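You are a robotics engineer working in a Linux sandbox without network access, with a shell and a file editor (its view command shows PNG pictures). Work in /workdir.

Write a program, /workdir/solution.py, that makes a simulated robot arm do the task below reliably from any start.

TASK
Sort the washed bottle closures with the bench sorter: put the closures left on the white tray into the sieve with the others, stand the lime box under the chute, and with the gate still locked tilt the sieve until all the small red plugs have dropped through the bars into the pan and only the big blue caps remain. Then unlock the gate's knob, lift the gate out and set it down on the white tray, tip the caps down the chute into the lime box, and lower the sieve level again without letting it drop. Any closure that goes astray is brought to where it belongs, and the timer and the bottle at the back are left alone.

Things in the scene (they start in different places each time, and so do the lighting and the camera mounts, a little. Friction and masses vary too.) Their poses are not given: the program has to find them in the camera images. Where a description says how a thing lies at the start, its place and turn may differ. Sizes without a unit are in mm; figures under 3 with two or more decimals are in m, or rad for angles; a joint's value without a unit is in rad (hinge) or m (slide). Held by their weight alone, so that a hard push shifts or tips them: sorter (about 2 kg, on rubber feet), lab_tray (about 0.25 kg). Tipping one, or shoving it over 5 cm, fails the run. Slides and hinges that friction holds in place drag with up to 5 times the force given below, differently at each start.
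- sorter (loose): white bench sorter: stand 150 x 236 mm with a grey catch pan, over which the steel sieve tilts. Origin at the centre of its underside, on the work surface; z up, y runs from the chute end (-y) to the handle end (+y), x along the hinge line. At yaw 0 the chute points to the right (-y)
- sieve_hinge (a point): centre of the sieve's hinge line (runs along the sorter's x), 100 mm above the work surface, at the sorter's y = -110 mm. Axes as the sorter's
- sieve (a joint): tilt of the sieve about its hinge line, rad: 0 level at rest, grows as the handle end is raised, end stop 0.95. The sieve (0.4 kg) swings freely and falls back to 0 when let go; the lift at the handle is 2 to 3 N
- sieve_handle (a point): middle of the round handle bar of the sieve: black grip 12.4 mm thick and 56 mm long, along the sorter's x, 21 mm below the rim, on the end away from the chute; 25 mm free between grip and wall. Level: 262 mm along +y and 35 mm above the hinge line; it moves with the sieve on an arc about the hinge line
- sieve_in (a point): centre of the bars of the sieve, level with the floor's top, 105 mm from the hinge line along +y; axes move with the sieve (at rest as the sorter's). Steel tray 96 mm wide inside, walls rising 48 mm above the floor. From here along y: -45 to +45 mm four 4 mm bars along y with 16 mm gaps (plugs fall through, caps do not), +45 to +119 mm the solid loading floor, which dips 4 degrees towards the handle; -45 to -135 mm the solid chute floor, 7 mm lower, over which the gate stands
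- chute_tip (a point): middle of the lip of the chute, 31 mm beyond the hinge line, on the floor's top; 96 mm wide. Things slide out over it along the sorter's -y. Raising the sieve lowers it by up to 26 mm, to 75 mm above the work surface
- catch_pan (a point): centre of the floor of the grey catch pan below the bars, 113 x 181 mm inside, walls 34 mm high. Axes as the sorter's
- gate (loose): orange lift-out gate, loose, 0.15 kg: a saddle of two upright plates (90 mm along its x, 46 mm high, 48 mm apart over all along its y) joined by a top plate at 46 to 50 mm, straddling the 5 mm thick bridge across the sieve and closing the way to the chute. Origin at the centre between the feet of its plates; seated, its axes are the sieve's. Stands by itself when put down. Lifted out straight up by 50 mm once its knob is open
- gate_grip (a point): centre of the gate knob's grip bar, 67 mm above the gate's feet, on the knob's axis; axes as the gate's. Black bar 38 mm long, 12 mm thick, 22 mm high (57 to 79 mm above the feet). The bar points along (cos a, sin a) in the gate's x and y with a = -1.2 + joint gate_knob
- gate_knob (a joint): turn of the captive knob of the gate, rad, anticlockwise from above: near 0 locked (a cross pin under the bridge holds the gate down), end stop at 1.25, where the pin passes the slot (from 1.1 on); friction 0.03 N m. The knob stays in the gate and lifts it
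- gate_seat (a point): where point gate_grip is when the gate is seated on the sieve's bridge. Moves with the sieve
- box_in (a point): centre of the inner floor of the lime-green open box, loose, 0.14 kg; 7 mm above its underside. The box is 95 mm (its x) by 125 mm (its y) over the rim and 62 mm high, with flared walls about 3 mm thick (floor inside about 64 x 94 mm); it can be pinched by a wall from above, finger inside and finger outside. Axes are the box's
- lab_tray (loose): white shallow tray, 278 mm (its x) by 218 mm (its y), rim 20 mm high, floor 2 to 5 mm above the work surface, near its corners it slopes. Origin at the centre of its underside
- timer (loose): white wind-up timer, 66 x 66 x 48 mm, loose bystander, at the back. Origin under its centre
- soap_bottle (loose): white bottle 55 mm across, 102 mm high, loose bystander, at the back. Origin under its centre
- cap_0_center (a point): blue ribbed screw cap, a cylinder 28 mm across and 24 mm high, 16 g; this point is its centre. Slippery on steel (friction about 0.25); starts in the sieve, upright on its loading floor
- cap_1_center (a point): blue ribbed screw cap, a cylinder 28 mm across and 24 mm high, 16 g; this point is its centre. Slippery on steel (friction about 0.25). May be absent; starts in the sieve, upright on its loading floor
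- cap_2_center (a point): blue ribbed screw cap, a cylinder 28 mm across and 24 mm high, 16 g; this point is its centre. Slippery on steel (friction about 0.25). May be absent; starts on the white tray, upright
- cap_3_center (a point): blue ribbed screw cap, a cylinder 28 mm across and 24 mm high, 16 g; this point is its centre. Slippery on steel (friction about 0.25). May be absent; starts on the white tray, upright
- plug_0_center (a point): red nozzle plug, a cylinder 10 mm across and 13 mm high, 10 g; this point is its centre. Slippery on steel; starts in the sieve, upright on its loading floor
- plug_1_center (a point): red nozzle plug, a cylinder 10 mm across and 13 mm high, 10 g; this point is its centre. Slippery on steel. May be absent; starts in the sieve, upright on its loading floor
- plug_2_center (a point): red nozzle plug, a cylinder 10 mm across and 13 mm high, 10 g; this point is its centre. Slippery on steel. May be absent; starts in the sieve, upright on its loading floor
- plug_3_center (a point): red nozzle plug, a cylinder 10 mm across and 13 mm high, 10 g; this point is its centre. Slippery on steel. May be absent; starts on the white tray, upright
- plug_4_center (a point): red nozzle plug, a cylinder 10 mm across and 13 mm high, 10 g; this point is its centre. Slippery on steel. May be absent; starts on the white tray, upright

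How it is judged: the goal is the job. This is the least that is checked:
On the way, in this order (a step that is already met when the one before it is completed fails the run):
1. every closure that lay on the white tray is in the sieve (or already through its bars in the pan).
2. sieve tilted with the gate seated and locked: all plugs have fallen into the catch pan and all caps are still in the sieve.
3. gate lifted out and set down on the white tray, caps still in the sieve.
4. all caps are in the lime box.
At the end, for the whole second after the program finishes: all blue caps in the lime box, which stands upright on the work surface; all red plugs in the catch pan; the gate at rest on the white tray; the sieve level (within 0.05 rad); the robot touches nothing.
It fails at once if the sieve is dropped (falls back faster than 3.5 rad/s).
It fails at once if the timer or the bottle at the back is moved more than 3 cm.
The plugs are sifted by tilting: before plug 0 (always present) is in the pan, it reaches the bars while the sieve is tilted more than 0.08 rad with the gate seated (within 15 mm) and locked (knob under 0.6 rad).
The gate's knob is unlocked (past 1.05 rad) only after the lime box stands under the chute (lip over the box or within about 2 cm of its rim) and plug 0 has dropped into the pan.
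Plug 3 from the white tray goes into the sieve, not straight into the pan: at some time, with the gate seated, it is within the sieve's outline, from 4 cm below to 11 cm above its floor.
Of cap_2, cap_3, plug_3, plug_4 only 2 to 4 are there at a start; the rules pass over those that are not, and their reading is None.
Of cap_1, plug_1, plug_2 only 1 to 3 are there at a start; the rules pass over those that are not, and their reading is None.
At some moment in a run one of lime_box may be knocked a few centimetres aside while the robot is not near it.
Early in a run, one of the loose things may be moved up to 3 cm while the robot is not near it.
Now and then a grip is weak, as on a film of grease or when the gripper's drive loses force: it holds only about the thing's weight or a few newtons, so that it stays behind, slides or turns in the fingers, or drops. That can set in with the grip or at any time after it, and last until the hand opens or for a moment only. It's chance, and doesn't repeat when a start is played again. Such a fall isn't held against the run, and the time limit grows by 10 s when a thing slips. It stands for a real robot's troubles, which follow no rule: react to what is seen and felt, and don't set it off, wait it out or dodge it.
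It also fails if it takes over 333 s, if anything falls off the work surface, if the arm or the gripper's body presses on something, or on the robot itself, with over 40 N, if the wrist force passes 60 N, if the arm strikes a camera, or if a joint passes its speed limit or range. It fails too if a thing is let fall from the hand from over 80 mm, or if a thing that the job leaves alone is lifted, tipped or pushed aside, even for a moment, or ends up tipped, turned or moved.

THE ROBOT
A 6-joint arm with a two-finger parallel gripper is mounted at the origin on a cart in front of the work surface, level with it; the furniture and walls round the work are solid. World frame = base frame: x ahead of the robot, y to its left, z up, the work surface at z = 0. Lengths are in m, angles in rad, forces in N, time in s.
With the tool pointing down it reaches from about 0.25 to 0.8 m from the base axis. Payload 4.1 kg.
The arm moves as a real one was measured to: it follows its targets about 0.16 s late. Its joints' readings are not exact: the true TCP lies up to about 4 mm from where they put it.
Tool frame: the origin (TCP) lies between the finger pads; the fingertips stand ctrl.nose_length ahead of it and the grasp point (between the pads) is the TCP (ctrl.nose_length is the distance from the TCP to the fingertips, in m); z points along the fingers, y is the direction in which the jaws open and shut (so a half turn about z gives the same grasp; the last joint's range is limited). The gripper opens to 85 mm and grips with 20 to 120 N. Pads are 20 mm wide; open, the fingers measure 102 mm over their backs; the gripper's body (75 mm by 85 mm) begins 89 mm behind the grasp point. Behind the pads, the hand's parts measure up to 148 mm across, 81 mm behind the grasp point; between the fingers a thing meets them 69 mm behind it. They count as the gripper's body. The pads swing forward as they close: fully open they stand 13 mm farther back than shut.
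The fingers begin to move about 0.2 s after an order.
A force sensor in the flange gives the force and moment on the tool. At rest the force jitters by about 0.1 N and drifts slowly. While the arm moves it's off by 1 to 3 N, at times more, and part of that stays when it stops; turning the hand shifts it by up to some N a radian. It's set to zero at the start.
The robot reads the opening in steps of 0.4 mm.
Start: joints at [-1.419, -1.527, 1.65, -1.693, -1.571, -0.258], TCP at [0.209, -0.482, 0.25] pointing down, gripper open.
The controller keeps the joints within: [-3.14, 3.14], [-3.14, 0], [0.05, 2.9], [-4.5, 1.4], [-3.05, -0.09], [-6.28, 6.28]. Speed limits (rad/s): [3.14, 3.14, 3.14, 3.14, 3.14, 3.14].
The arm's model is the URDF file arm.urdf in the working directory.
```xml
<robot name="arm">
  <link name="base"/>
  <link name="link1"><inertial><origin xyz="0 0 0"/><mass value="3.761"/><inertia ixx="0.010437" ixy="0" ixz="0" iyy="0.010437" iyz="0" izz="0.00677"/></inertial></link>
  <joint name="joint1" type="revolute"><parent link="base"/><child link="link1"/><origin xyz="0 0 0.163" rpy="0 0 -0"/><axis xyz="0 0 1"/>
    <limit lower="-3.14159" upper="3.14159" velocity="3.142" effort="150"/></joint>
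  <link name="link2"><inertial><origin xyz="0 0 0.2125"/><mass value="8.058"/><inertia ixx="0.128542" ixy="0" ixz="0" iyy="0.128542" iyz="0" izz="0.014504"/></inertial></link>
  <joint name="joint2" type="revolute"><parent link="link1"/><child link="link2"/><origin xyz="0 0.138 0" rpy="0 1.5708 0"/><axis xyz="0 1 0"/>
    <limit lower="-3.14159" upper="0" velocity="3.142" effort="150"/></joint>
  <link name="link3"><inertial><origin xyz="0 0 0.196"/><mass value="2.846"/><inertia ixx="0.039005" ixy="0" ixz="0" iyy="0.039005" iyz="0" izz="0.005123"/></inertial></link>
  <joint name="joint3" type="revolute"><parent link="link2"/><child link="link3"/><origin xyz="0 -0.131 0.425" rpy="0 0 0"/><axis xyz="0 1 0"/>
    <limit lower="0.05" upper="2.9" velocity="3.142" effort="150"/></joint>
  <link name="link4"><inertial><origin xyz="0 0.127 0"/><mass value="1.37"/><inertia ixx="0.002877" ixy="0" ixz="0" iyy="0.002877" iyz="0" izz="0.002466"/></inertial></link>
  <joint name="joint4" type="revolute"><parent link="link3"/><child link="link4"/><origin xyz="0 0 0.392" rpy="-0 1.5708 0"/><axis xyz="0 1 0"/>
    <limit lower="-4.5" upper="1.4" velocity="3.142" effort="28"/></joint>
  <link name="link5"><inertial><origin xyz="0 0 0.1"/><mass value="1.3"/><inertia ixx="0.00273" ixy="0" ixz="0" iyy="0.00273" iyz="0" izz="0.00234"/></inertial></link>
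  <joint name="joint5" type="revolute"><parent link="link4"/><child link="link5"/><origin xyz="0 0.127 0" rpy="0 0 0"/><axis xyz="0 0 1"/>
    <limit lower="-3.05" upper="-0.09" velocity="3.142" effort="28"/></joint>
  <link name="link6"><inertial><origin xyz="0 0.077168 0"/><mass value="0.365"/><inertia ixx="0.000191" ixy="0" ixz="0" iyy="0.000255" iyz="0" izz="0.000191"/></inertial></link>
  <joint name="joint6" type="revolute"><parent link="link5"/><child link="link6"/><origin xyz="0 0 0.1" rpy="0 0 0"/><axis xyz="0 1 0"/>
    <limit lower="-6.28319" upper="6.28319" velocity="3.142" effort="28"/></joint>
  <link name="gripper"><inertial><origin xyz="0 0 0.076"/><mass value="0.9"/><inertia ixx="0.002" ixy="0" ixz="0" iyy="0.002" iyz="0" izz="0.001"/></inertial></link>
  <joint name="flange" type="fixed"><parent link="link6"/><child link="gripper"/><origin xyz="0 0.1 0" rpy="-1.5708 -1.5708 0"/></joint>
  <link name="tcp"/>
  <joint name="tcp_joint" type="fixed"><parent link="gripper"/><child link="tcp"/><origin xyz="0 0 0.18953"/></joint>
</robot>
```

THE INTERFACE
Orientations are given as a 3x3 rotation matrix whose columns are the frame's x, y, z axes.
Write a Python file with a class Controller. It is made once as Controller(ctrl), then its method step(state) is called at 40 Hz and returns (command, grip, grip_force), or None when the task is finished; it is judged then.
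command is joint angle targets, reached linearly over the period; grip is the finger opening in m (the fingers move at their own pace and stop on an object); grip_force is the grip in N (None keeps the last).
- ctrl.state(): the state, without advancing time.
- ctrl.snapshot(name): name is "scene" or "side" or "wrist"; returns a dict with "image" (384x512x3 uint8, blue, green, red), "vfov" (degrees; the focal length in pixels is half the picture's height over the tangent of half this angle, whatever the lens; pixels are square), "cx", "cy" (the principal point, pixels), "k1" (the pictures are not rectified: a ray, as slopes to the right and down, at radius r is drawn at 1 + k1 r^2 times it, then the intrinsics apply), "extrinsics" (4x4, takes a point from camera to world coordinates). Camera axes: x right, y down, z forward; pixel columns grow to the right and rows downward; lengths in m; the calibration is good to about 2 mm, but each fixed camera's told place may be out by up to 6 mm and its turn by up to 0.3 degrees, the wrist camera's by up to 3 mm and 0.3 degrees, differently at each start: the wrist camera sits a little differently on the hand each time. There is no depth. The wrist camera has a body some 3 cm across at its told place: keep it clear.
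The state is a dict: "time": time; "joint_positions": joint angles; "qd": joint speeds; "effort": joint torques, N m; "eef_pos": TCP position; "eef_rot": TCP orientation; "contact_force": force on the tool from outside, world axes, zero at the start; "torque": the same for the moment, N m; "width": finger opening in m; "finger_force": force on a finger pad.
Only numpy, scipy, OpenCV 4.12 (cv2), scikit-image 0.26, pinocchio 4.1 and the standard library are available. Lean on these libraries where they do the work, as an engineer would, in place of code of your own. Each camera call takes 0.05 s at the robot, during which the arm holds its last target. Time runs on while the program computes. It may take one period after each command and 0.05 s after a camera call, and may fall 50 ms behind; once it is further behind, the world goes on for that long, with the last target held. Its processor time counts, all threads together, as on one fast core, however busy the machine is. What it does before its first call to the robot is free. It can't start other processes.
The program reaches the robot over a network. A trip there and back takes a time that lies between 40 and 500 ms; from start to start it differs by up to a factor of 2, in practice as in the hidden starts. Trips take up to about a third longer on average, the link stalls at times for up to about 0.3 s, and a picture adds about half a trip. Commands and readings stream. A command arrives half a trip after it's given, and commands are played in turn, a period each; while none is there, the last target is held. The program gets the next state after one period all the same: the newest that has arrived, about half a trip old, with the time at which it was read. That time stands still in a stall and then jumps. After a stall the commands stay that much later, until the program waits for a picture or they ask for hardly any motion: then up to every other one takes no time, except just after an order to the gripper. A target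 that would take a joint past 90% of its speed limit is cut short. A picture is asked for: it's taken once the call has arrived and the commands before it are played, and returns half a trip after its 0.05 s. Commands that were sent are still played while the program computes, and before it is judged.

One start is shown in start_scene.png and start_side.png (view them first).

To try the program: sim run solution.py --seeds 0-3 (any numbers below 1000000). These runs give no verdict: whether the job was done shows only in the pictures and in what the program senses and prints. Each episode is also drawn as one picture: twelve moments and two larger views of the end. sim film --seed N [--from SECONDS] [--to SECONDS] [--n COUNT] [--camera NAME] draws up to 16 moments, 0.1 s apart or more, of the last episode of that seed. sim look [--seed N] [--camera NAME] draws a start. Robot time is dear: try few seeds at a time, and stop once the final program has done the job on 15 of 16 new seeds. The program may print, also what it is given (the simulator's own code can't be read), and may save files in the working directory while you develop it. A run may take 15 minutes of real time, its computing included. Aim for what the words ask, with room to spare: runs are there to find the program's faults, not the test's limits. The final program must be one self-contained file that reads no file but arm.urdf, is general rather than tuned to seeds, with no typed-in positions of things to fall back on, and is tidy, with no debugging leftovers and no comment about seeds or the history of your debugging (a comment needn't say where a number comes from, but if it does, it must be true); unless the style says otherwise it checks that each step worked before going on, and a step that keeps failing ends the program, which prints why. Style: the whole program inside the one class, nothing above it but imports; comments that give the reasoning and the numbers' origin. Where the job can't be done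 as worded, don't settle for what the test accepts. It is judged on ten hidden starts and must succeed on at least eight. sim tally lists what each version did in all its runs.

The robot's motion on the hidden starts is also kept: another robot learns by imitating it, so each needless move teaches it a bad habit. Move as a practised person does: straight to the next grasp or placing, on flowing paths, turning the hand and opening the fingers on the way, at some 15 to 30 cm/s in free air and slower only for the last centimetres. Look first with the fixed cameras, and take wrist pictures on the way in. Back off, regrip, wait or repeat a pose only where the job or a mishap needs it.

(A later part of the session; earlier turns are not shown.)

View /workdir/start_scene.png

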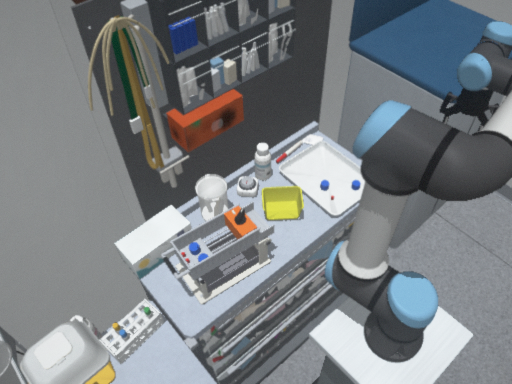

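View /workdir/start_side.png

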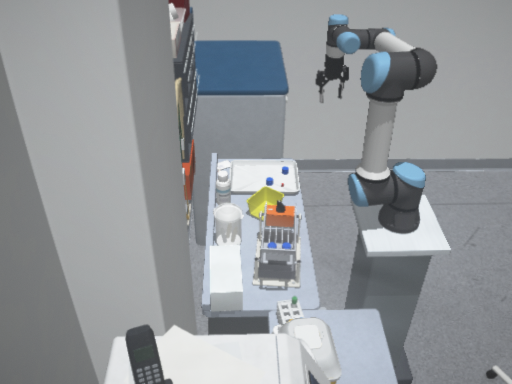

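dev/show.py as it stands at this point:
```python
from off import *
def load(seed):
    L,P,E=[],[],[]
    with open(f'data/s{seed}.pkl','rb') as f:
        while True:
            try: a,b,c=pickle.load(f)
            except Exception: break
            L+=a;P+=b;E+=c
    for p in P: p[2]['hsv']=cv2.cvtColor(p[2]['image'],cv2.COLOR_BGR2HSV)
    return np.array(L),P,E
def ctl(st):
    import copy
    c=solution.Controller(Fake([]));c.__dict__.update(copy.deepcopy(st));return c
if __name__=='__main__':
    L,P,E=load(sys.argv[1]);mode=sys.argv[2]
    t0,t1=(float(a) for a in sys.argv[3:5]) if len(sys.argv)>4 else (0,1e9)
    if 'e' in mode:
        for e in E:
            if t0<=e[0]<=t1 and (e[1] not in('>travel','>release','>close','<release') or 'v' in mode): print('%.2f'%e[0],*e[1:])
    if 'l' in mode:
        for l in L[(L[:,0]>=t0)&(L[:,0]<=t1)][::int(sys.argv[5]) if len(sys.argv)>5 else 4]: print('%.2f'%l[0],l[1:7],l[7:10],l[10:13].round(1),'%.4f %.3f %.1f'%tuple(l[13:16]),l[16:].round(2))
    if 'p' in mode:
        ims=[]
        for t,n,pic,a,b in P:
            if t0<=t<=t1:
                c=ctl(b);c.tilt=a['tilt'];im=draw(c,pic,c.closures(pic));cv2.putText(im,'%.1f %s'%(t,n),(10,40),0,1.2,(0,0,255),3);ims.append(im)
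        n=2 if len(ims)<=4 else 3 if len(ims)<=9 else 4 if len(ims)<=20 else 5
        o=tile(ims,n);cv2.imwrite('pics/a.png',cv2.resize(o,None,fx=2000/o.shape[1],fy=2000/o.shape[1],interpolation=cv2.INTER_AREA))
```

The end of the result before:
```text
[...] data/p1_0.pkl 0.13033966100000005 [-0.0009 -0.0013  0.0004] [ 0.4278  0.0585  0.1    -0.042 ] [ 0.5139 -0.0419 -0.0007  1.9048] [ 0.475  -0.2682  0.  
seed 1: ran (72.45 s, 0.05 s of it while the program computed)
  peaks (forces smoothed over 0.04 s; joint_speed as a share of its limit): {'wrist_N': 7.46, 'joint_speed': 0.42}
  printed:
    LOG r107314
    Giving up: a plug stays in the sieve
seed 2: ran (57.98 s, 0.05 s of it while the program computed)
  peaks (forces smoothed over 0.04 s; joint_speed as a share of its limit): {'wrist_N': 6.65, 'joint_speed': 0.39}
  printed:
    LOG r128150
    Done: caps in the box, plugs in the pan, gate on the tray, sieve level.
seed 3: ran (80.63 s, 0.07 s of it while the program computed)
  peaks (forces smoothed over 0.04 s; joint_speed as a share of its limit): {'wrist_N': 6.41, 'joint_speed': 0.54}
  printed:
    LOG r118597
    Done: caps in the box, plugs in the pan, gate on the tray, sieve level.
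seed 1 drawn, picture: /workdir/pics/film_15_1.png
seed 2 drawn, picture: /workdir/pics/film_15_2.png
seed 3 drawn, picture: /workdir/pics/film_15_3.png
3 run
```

```bash
cd /workdir; python dev/show.py 2 p 14 60; cp pics/a.png pics/b.png; python dev/show.py 1 ep 0 48 | cut -c1-170; python dev/show.py 2 e 30 60| cut -c1-150
```

View /workdir/pics/a.png

View /workdir/pics/b.png

```text
0.00 >pick_closure ({'kind': 'plug', 'on': 'tray', 'at': array([ 0.4053, -0.33  ,  0.01  ])}, 0)
2.17 <travel True w=0.0301
2.17 >descend (array([ 0.4024, -0.326 ,  0.0253,  0.    ,  0.    ,  0.    ]),)
3.01 <descend True w=0.0301
3.60 <close True w=0.0070
3.60 <pick_closure 0.021820069204152248 w=0.0070
3.60 >put_in_sieve ('plug', np.float64(0.021820069204152248))
6.33 <travel True w=0.0070
6.33 >descend (array([0.4171, 0.2912, 0.1307, 0.    , 0.    , 0.0828]),)
7.47 <descend True w=0.0070
7.83 <put_in_sieve True w=0.0106
7.83 >pick_closure ({'kind': 'plug', 'on': 'tray', 'at': array([ 0.4627, -0.2375,  0.01  ])}, 0)
10.56 <travel True w=0.0301
10.56 >descend (array([ 0.4612, -0.236 ,  0.0253,  0.    ,  0.    ,  0.    ]),)
11.40 <descend True w=0.0301
12.00 <close True w=0.0070
12.00 <pick_closure 0.021820069204152248 w=0.0070
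12.00 >put_in_sieve ('plug', np.float64(0.021820069204152248))
14.42 <travel True w=0.0070
14.42 >descend (array([0.4766, 0.3001, 0.1414, 0.    , 0.    , 0.0816]),)
15.69 <descend True w=0.0070
16.07 <put_in_sieve True w=0.0106
16.07 >pick_closure ({'kind': 'cap', 'on': 'tray', 'at': array([ 0.4691, -0.3237,  0.0155])}, 0)
18.99 <travel True w=0.0481
18.99 >descend (array([ 0.4707, -0.3207,  0.0281,  0.    ,  0.    ,  0.    ]),)
19.86 <descend True w=0.0481
20.43 <close True w=0.0262
20.43 <pick_closure 0.02458934256055363 w=0.0262
20.43 >put_in_sieve ('cap', np.float64(0.02458934256055363))
23.12 <travel True w=0.0262
23.12 cap_hang 0.0295
23.12 >descend (array([0.4701, 0.2315, 0.1395, 0.    , 0.    , 0.0827]),)
24.35 <descend True w=0.0262
24.72 <put_in_sieve True w=0.0309
24.72 >place_box ()
26.79 <travel True w=0.0360
26.79 >descend (array([ 0.4809, -0.1024,  0.0545,  0.2113, -0.0613, -0.2824]),)
27.83 <descend True w=0.0360
28.51 <close True w=0.0027
28.51 >carry_box (array([ 0.4809, -0.1024,  0.0545,  0.2113, -0.0613, -0.2824]), np.float64(-0.2824191678009924))
29.81 <carry_box None w=0.0027
30.17 >check_box ()
31.11 <travel True w=0.0301
31.11 <check_box None w=0.0301
31.11 <place_box None w=0.0301
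31.11 >sift ()
31.11 >take_handle ()
33.08 <travel True w=0.0258
33.08 >descend (array([ 0.4348,  0.3789,  0.1403, -0.4983, -0.0413,  0.0827]),)
33.88 <descend True w=0.0258
34.41 <close True w=0.0102
34.41 <take_handle [ 0.4348  0.3789  0.1403 -0.4983 -0.0413  0.0827] w=0.0102
34.41 >swing (array([ 0.4348,  0.3789,  0.1403, -0.4983, -0.0413,  0.0827]), [(0.16, 0.45), (0.42, 0.2), (0.55, 0.3)])
36.63 <swing True w=0.0098
36.93 >swing (array([ 0.4348,  0.3789,  0.1403, -0.4983, -0.0413,  0.0827]), [(0.07, 0.5), (0.004, 0.15)])
38.62 <swing True w=0.0098
39.15 >check_sieve (0.13,)
40.45 <travel True w=0.0282
40.45 <check_sieve [{'kind': 'cap', 'on': 'bars', 'at': array([0.4563, 0.1967, 0.12  ])}] w=0.0282
40.45 >pick_closure ({'kind': 'plug', 'on': 'gate', 'at': array([0.4557, 0.1713, 0.1645])}, 0)
41.46 <travel True w=0.0301
41.46 <pick_closure None w=0.0301
41.46 >take_handle ()
43.08 <travel True w=0.0258
43.08 >descend (array([ 0.4348,  0.3793,  0.1403, -0.4983, -0.0417,  0.0836]),)
43.89 <descend True w=0.0258
44.39 <close True w=0.0098
44.39 <take_handle [ 0.4348  0.3793  0.1403 -0.4983 -0.0417  0.0836] w=0.0098
44.39 >swing (array([ 0.4348,  0.3793,  0.1403, -0.4983, -0.0417,  0.0836]), [(0.16, 0.45), (0.42, 0.2), (0.55, 0.3)])
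46.61 <swing True w=0.0098
46.90 >swing (array([ 0.4348,  0.3793,  0.1403, -0.4983, -0.0417,  0.0836]), [(0.07, 0.5), (0.004, 0.15)])
30.22 >swing (array([ 0.462 ,  0.3536,  0.1403, -0.4997,  0.0183, -0.0367]), [(0.07, 0.5), (0.004, 0.15)])
31.99 <swing True w=0.0098
32.66 >check_sieve (0.13,)
33.92 <travel True w=0.0282
33.92 <check_sieve [{'kind': 'cap', 'on': 'bars', 'at': array([0.4382, 0.1702, 0.12  ])}, {'kind': 'cap', 'on': 'bars', 'at': array([0.478 , 0.1678, 0
33.92 <sift None w=0.0282
33.92 >remove_gate ()
33.92 >place_box ()
33.92 <place_box None w=0.0282
33.92 >unlock_and_lift ()
35.58 <travel True w=0.0360
35.58 >descend (array([ 0.4595,  0.1328,  0.1867,  0.    ,  0.    , -1.1325]),)
36.53 <descend True w=0.0360
37.23 <close True w=0.0086
39.92 <unlock_and_lift None w=0.0086
39.92 >put_gate_on_tray ()
41.85 <travel True w=0.0086
41.85 >descend (array([ 0.4837, -0.2492,  0.0875,  0.    ,  0.    , -0.    ]),)
42.63 <descend True w=0.0086
43.08 <put_gate_on_tray None w=0.0149
43.08 >check_box ()
44.40 <travel True w=0.0325
44.40 <check_box None w=0.0325
44.40 <remove_gate None w=0.0325
44.40 >pour ()
44.40 >place_box ()
44.40 <place_box None w=0.0325
44.40 >take_handle ()
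47.77 <travel True w=0.0258
47.77 >descend (array([ 0.4617,  0.3535,  0.1403, -0.4997,  0.0172, -0.0344]),)
48.69 <descend True w=0.0258
49.35 <close True w=0.0098
49.35 <take_handle [ 0.4617  0.3535  0.1403 -0.4997  0.0172 -0.0344] w=0.0098
49.35 >swing (array([ 0.4617,  0.3535,  0.1403, -0.4997,  0.0172, -0.0344]), [(0.16, 0.45), (0.42, 0.2), (0.55, 0.3)])
51.85 <swing True w=0.0098
52.15 >swing (array([ 0.4617,  0.3535,  0.1403, -0.4997,  0.0172, -0.0344]), [(0.07, 0.5), (0.004, 0.15)])
53.99 <swing True w=0.0098
54.44 >check_sieve (0.1,)
55.79 <travel True w=0.0282
55.79 <check_sieve [] w=0.0282
55.79 <pour None w=0.0282
```

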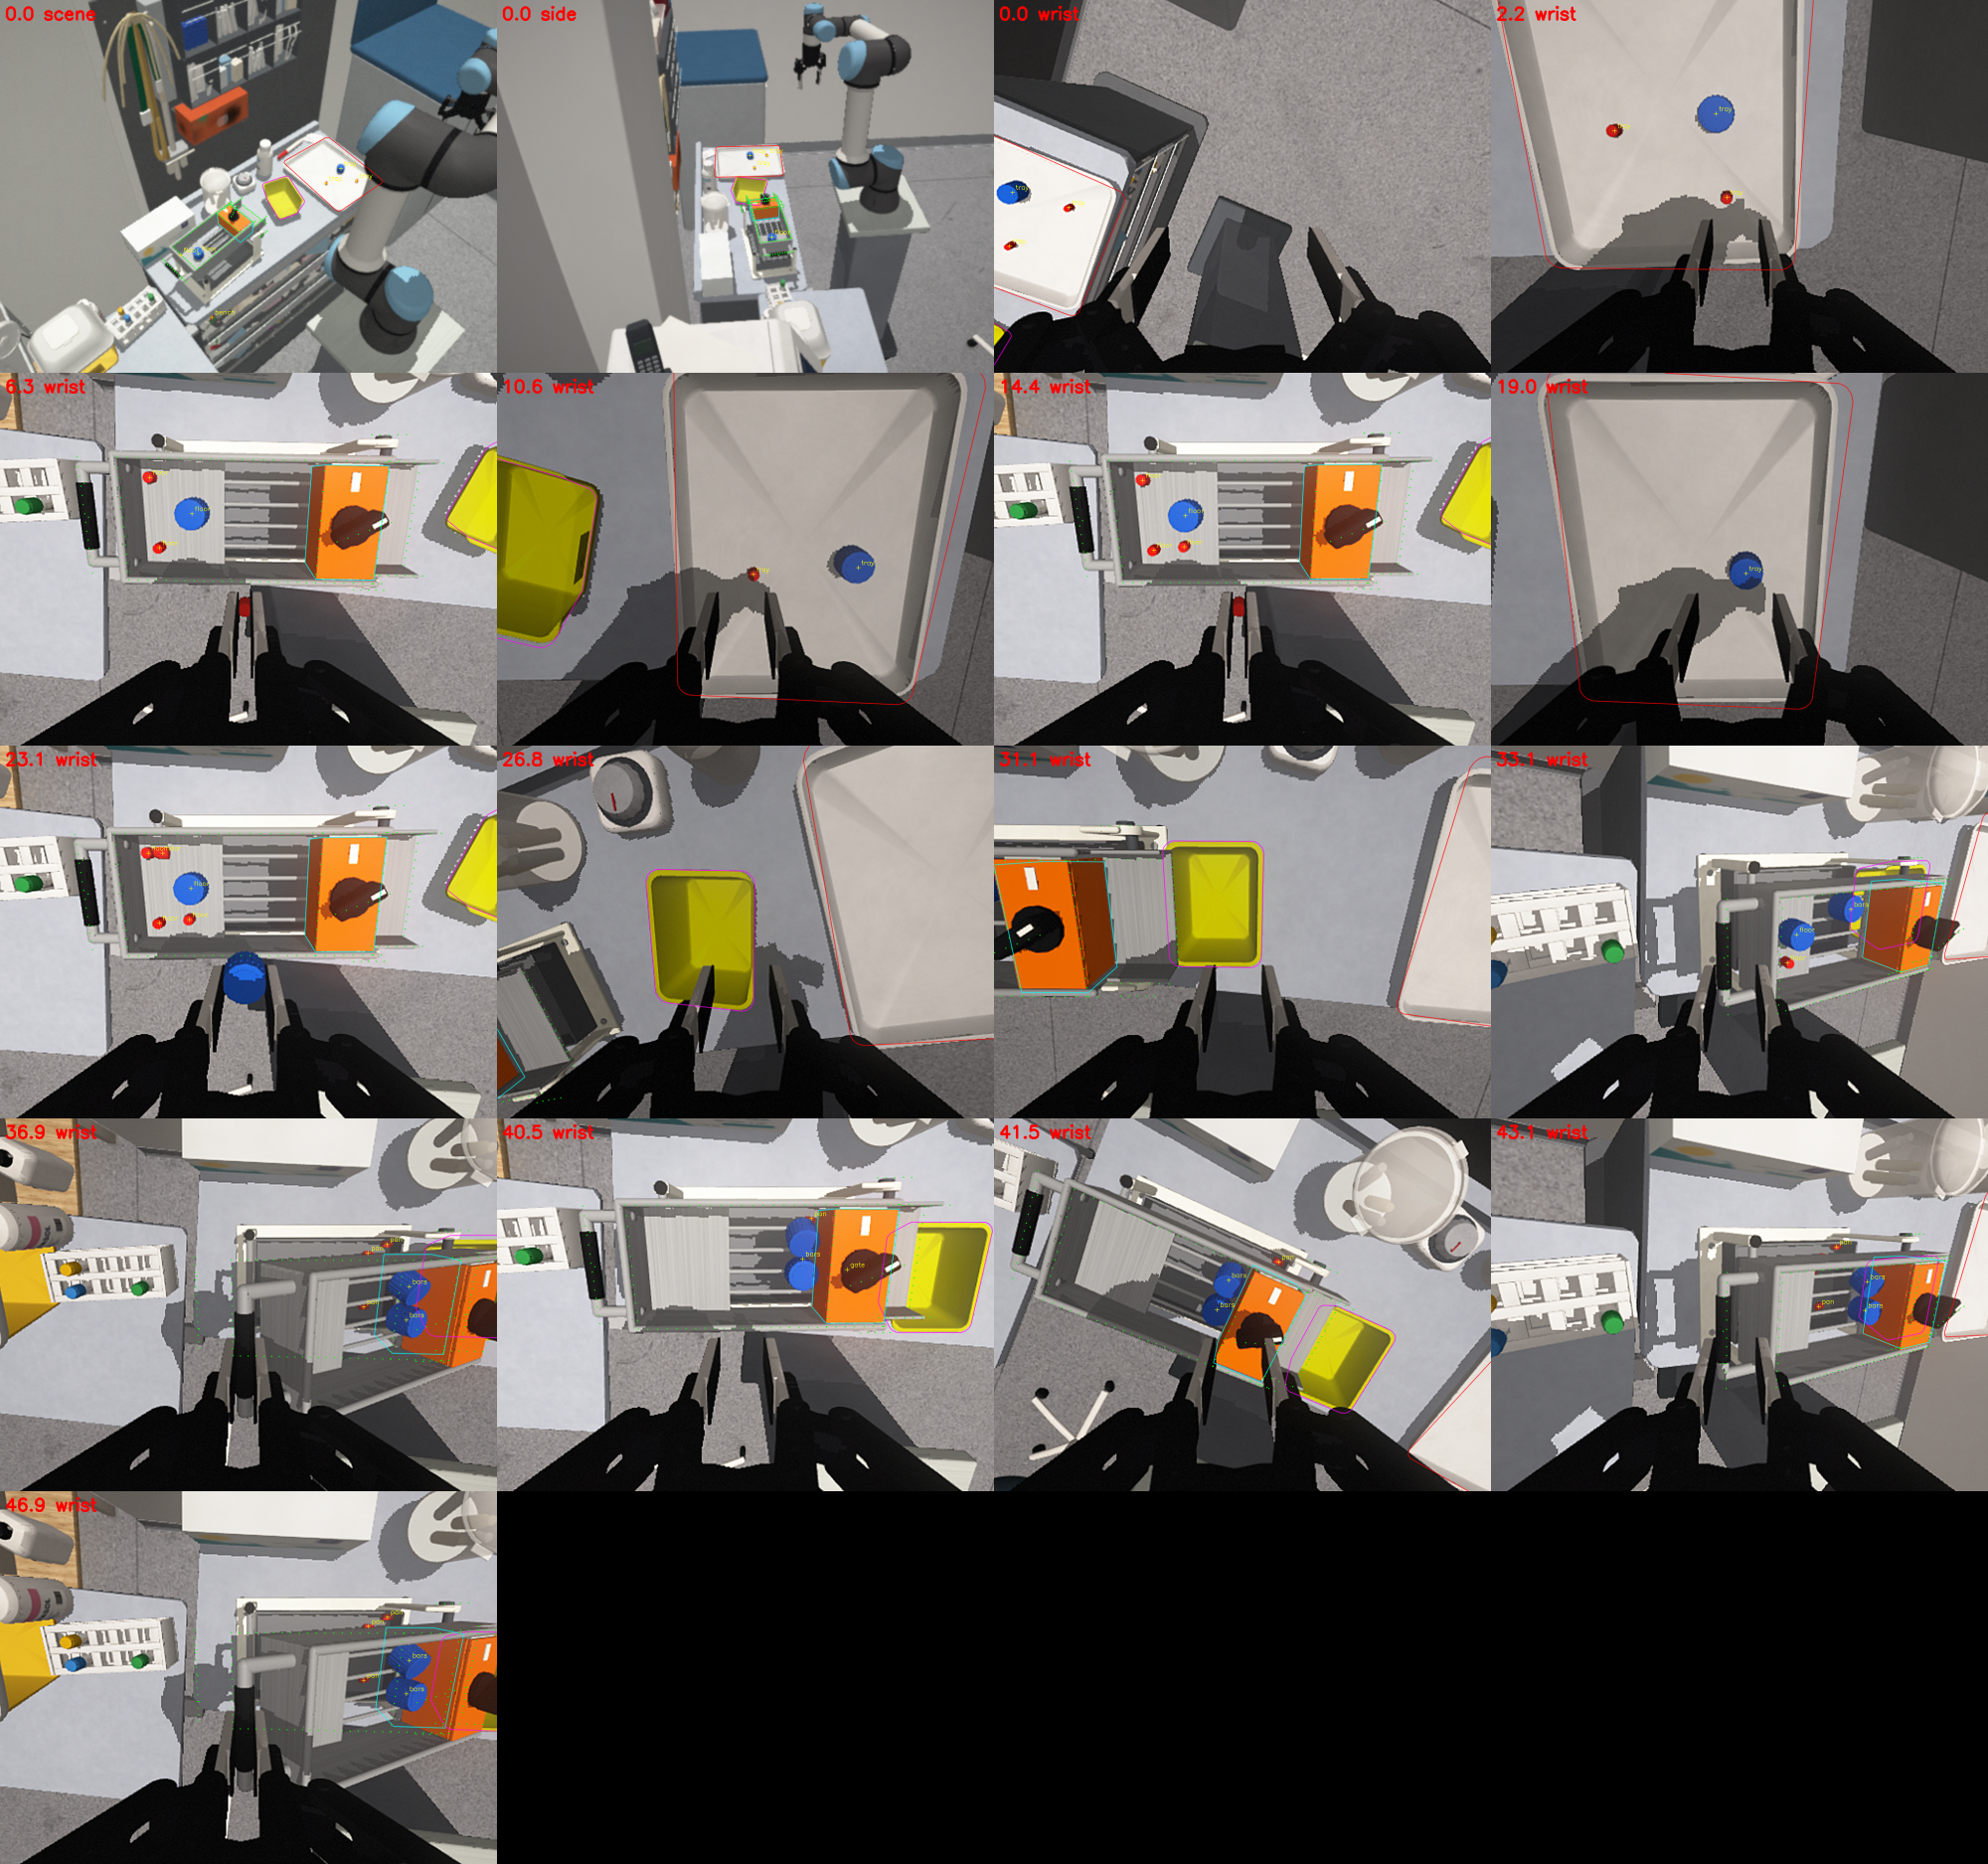

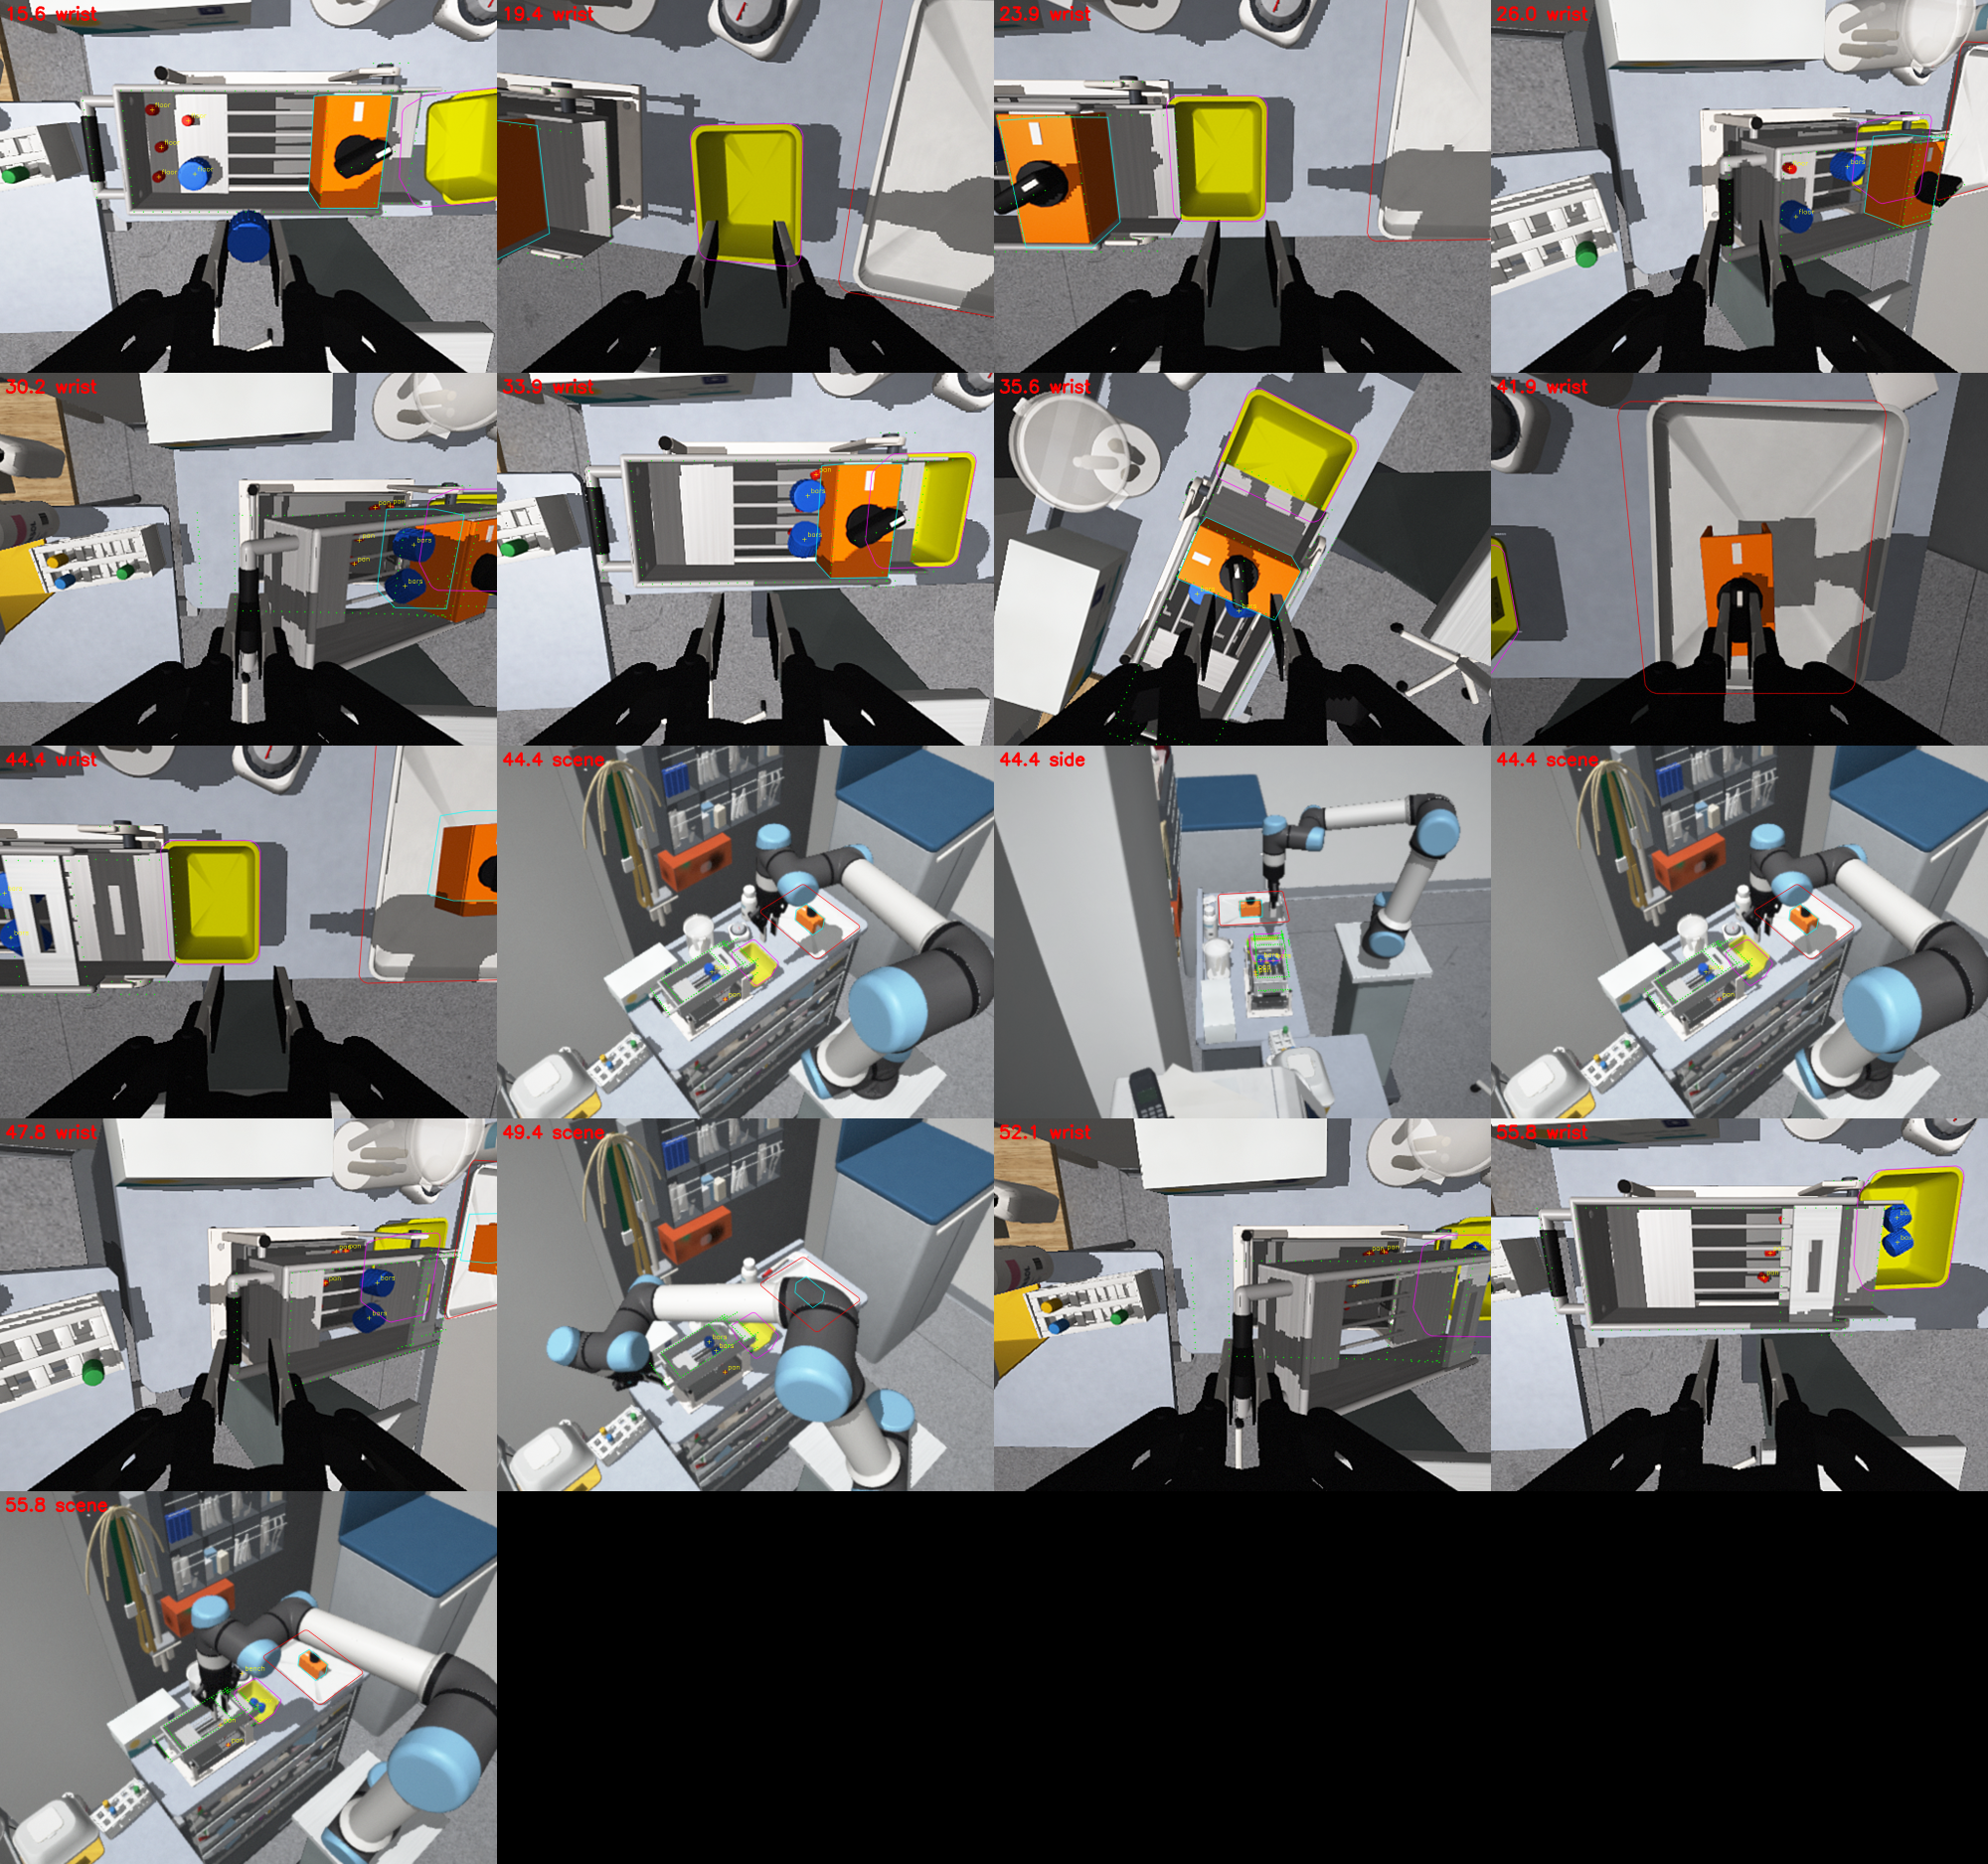

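```bash
cd /workdir; cat > dev/t7.py <<'E'
from show import *
for seed in sys.argv[1:]:
    L,P,E=load(seed);R={}
    for t,n,pic,a,b in P:
        c=ctl(b);c.tilt=a['tilt']
        if n=='wrist':
          for k in('plug','cap'):
            for p in c.blobs(pic,k,20):
                on,at=c.support(pic,p.mean(0),k,len(p))
                if on: h=pic['hsv'][p[:,1],p[:,0]].astype(float);h[:,0]=(h[:,0]+20)%180-20;R.setdefault((k,on),[]).append(np.r_[np.median(h,0),len(p)])
        if n=='scene' and t>1: print('  scene box',t,c.fit([pic],'box',c.box),c.box)
        if n=='wrist' and a['held'] and not a['gate_seated'] and a['tilt']==0:
            hung=np.r_[pic['hand'][:2],pic['hand'][2]-.0787,a['pose'][5]];print('  hung',hung,c.fit([pic],'gate',hung,height_spread=.05))
    for k,v in sorted(R.items()): print(seed,k,len(v),np.min(v,0),np.max(v,0))
E
python dev/t7.py 1 2 3; python dev/show.py 2 l 36.9 40.3 4 | cut -c1-6,50-200
```

```text
1 ('cap', 'bars') 19 [110. 172. 116. 544.] [ 112.  193.  225. 2165.]
1 ('cap', 'floor') 4 [110. 195. 212. 915.] [110. 197. 227. 925.]
1 ('cap', 'gate') 1 [110. 232.  73.  77.] [110. 232.  73.  77.]
1 ('cap', 'tray') 4 [109. 167. 146. 582.] [ 112.   223.   215.5 1073. ]
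1 ('plug', 'floor') 9 [  0.  202.5 142.  118. ] [  1. 232. 244. 324.]
1 ('plug', 'gate') 4 [  4. 147.  81. 200.] [  4. 151.  82. 219.]
1 ('plug', 'pan') 26 [  0. 161. 126.  26.] [  2. 183. 175.  74.]
1 ('plug', 'tray') 5 [  1.  187.5 105.   68. ] [  1. 244. 189. 175.]
  hung [ 0.4831 -0.2391  0.0458 -0.    ] [ 0.4821 -0.2392  0.0434  0.0527]
  scene box 44.4 [ 0.4494  0.0341 -0.0005 -0.0032] [ 0.454   0.0256 -0.0005 -0.0303]
  scene box 44.4 [ 0.4753  0.0162 -0.0005  0.0235] [ 0.454   0.0256 -0.0005 -0.0303]
  scene box 49.35 None [ 0.454   0.0256 -0.0005 -0.0303]
  scene box 55.7917 [ 0.4755  0.0154 -0.0004  0.0365] [ 0.4761  0.0077 -0.0004  0.0067]
2 ('cap', 'bars') 13 [108. 171.  44.  43.] [ 111.  238.  238. 1210.]
2 ('cap', 'box') 2 [110.  225.   89.5 124. ] [ 111.  230.  180. 1239.]
2 ('cap', 'floor') 3 [108. 189.  98. 870.] [111. 225. 241. 887.]
2 ('cap', 'gate') 1 [111. 228.  50. 270.] [111. 228.  50. 270.]
2 ('cap', 'tray') 3 [111. 212.  62. 327.] [111. 231. 146. 999.]
2 ('plug', 'bench') 3 [ -1.  209.5 165.   28. ] [ -1.  242.5 181.5  48. ]
2 ('plug', 'floor') 8 [  1. 203. 113. 117.] [  1. 241. 247. 141.]
2 ('plug', 'pan') 13 [  0. 211.  79.  22.] [  1. 241. 215.  92.]
2 ('plug', 'tray') 2 [  1. 239.  65.  73.] [  1. 246. 117. 126.]
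  hung [ 0.48   -0.2778  0.0452 -0.05  ] [ 0.4797 -0.2775  0.0429  0.0028]
  scene box 67.4583 [ 0.4473  0.074  -0.0004  0.0416] [ 0.4444  0.0765 -0.0003  0.0189]
  scene box 67.4583 [ 0.4473  0.074  -0.0004  0.0416] [ 0.4444  0.0765 -0.0003  0.0189]
  scene box 72.2083 [ 0.4475  0.0762 -0.0004  0.0941] [ 0.4444  0.0765 -0.0003  0.0189]
  scene box 78.6583 [ 0.447   0.0746 -0.0004 -0.0043] [ 0.4399  0.08   -0.0003 -0.0126]
3 ('cap', 'bars') 18 [106.  166.   59.5  20. ] [ 110.5  255.   248.  1897. ]
3 ('cap', 'box') 1 [109. 217. 213. 562.] [109. 217. 213. 562.]
3 ('cap', 'chute') 1 [109.  230.5 191.   98. ] [109.  230.5 191.   98. ]
3 ('cap', 'floor') 10 [107. 197.  83. 872.] [ 110.  221.  236. 1001.]
3 ('cap', 'gate') 4 [109. 219.  63. 146.] [110. 230. 178. 207.]
3 ('cap', 'tray') 7 [109. 219.  61. 521.] [ 110.  226.  193. 1477.]
3 ('plug', 'bench') 4 [ -1.  254.5 181.   24. ] [  0. 255. 188.  45.]
3 ('plug', 'floor') 14 [  1. 229. 217. 123.] [  1. 236. 239. 311.]
3 ('plug', 'pan') 18 [  0.  204.   77.5  21. ] [  1.  252.  235.5 130. ]
3 ('plug', 'tray') 7 [  0.5 214.5  71.   51. ] [  1. 244. 216. 147.]
36.90 .1325] [0.4594 0.1328 0.1876] [-0.1 -0.3 -0.3] 0.0360 0.000 0.0 [0.01 0.01 0.01]
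36.98 .1325] [0.4595 0.1328 0.187 ] [ 0.1 -0.2  0.2] 0.0289 0.000 0.0 [ 0.01  0.01 -0.  ]
37.09 .1325] [0.4595 0.1328 0.1868] [-2.4 -1.5  0.7] 0.0125 0.000 3.9 [-0.26  0.27  0.07]
37.20 .1325] [0.4595 0.1329 0.187 ] [-1.2  0.8  4. ] 0.0086 0.000 47.3 [0.23 0.4  0.05]
37.30 .1058] [0.4595 0.1329 0.187 ] [-1.1  0.5  4.2] 0.0086 0.000 47.3 [0.22 0.41 0.04]
37.34 .0266] [0.4595 0.1329 0.187 ] [-1.   0.9  4.2] 0.0086 0.000 47.3 [0.22 0.41 0.04]
37.45 .9086] [0.4595 0.1329 0.187 ] [-1.1  0.8  4.5] 0.0086 0.000 47.4 [0.22 0.41 0.03]
37.59 .7886] [0.4596 0.1329 0.187 ] [ 0.2 -0.6  3.9] 0.0086 0.000 47.3 [ 0.08  0.07 -0.02]
37.59 .6686] [0.4596 0.1329 0.187 ] [ 0.2 -0.6  3.9] 0.0086 0.000 47.3 [ 0.08  0.07 -0.02]
37.80 .5486] [0.4597 0.1328 0.187 ] [0.  0.2 4.3] 0.0086 0.000 47.4 [ 0.06  0.09 -0.07]
37.88 .4286] [0.4596 0.1328 0.187 ] [-0.4  0.   4.1] 0.0086 0.000 47.4 [ 0.04  0.13 -0.08]
37.98 .3086] [0.4596 0.1328 0.187 ] [-0.8  0.5  4.3] 0.0086 0.000 47.4 [ 0.05  0.14 -0.09]
38.10 .1886] [0.4596 0.1328 0.187 ] [-1.  -0.2  3.3] 0.0086 0.000 47.4 [ 0.07  0.21 -0.08]
38.18 .0916] [0.4596 0.1329 0.187 ] [-0.2  0.9  3.3] 0.0086 0.000 47.4 [ 0.08  0.24 -0.09]
38.28 .0502] [0.4596 0.1329 0.187 ] [-2.1 -0.4  3. ] 0.0086 0.000 47.4 [ 0.1   0.25 -0.09]
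38.39 .0444] [0.4596 0.1328 0.187 ] [-0.3  1.1  3.8] 0.0086 0.000 47.4 [ 0.09  0.22 -0.09]
38.49 .0444] [0.4596 0.1328 0.187 ] [-0.8  0.8  2.7] 0.0086 0.000 47.4 [ 0.09  0.19 -0.08]
38.57 .0444] [0.4596 0.1329 0.187 ] [-0.4  1.2  3.1] 0.0086 0.000 47.4 [ 0.08  0.16 -0.09]
38.69 .0444] [0.4596 0.1328 0.187 ] [-1.2  0.8  3.7] 0.0086 0.000 47.4 [-0.11  0.23 -0.08]
38.74 .0444] [0.4596 0.1328 0.187 ] [-1.6  0.9  3.7] 0.0086 0.000 47.4 [-0.16  0.24 -0.08]
38.90 .0444] [0.4596 0.1327 0.187 ] [-1.5  0.9  4.1] 0.0086 0.000 47.4 [-0.21  0.26 -0.09]
38.98 .0444] [0.4596 0.1327 0.187 ] [-0.9  0.7  3.8] 0.0086 0.000 47.4 [-0.22  0.26 -0.08]
39.08 .0444] [0.4596 0.1327 0.187 ] [-1.1  0.9  3.7] 0.0086 0.000 47.4 [-0.22  0.25 -0.07]
39.16 .0444] [0.4596 0.1327 0.187 ] [-1.1  0.8  3.5] 0.0086 0.000 47.3 [-0.22  0.23 -0.08]
39.28 .0444] [0.4595 0.1328 0.1872] [-0.   1.3 -2.1] 0.0086 0.000 46.9 [-0.04 -0.16 -0.07]
39.39 .0444] [0.4593 0.1328 0.1881] [-0.4  1.2 -1.9] 0.0086 0.000 46.8 [-0.04  0.01 -0.08]
39.49 .0444] [0.4594 0.1328 0.1893] [-0.   1.4 -2.8] 0.0086 0.000 46.8 [-0.03  0.   -0.07]
39.58 .0444] [0.4593 0.1328 0.1912] [-0.5  0.8 -3.1] 0.0086 0.000 46.8 [-0.01 -0.   -0.08]
39.70 .0444] [0.4593 0.1328 0.1976] [-0.2  1.6 -2.8] 0.0086 0.000 46.8 [ 0.02  0.01 -0.08]
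39.78 .0444] [0.4594 0.1328 0.2047] [ 0.6  1.9 -2.2] 0.0086 0.000 46.8 [ 0.07  0.   -0.08]
39.90 .0444] [0.4594 0.1328 0.2151] [-0.4  1.9 -2.8] 0.0086 0.000 46.9 [ 0.12  0.   -0.07]
40.00 .0444] [0.4594 0.1329 0.2244] [-0.6  1.7 -2.4] 0.0086 0.000 46.9 [ 0.16 -0.   -0.09]
40.05 .0441] [0.4594 0.1329 0.2292] [-1.2  1.4 -2.2] 0.0086 0.000 46.8 [ 0.17  0.   -0.08]
40.20 .0429] [0.4596 0.1328 0.241 ] [-0.4  0.7 -1.5] 0.0086 0.000 46.9 [ 0.    0.   -0.01]
40.30 .0407] [0.4594 0.1328 0.2459] [ 0.1  2.2 -2.9] 0.0086 0.000 46.9 [ 0.01  0.02 -0.  ]
```

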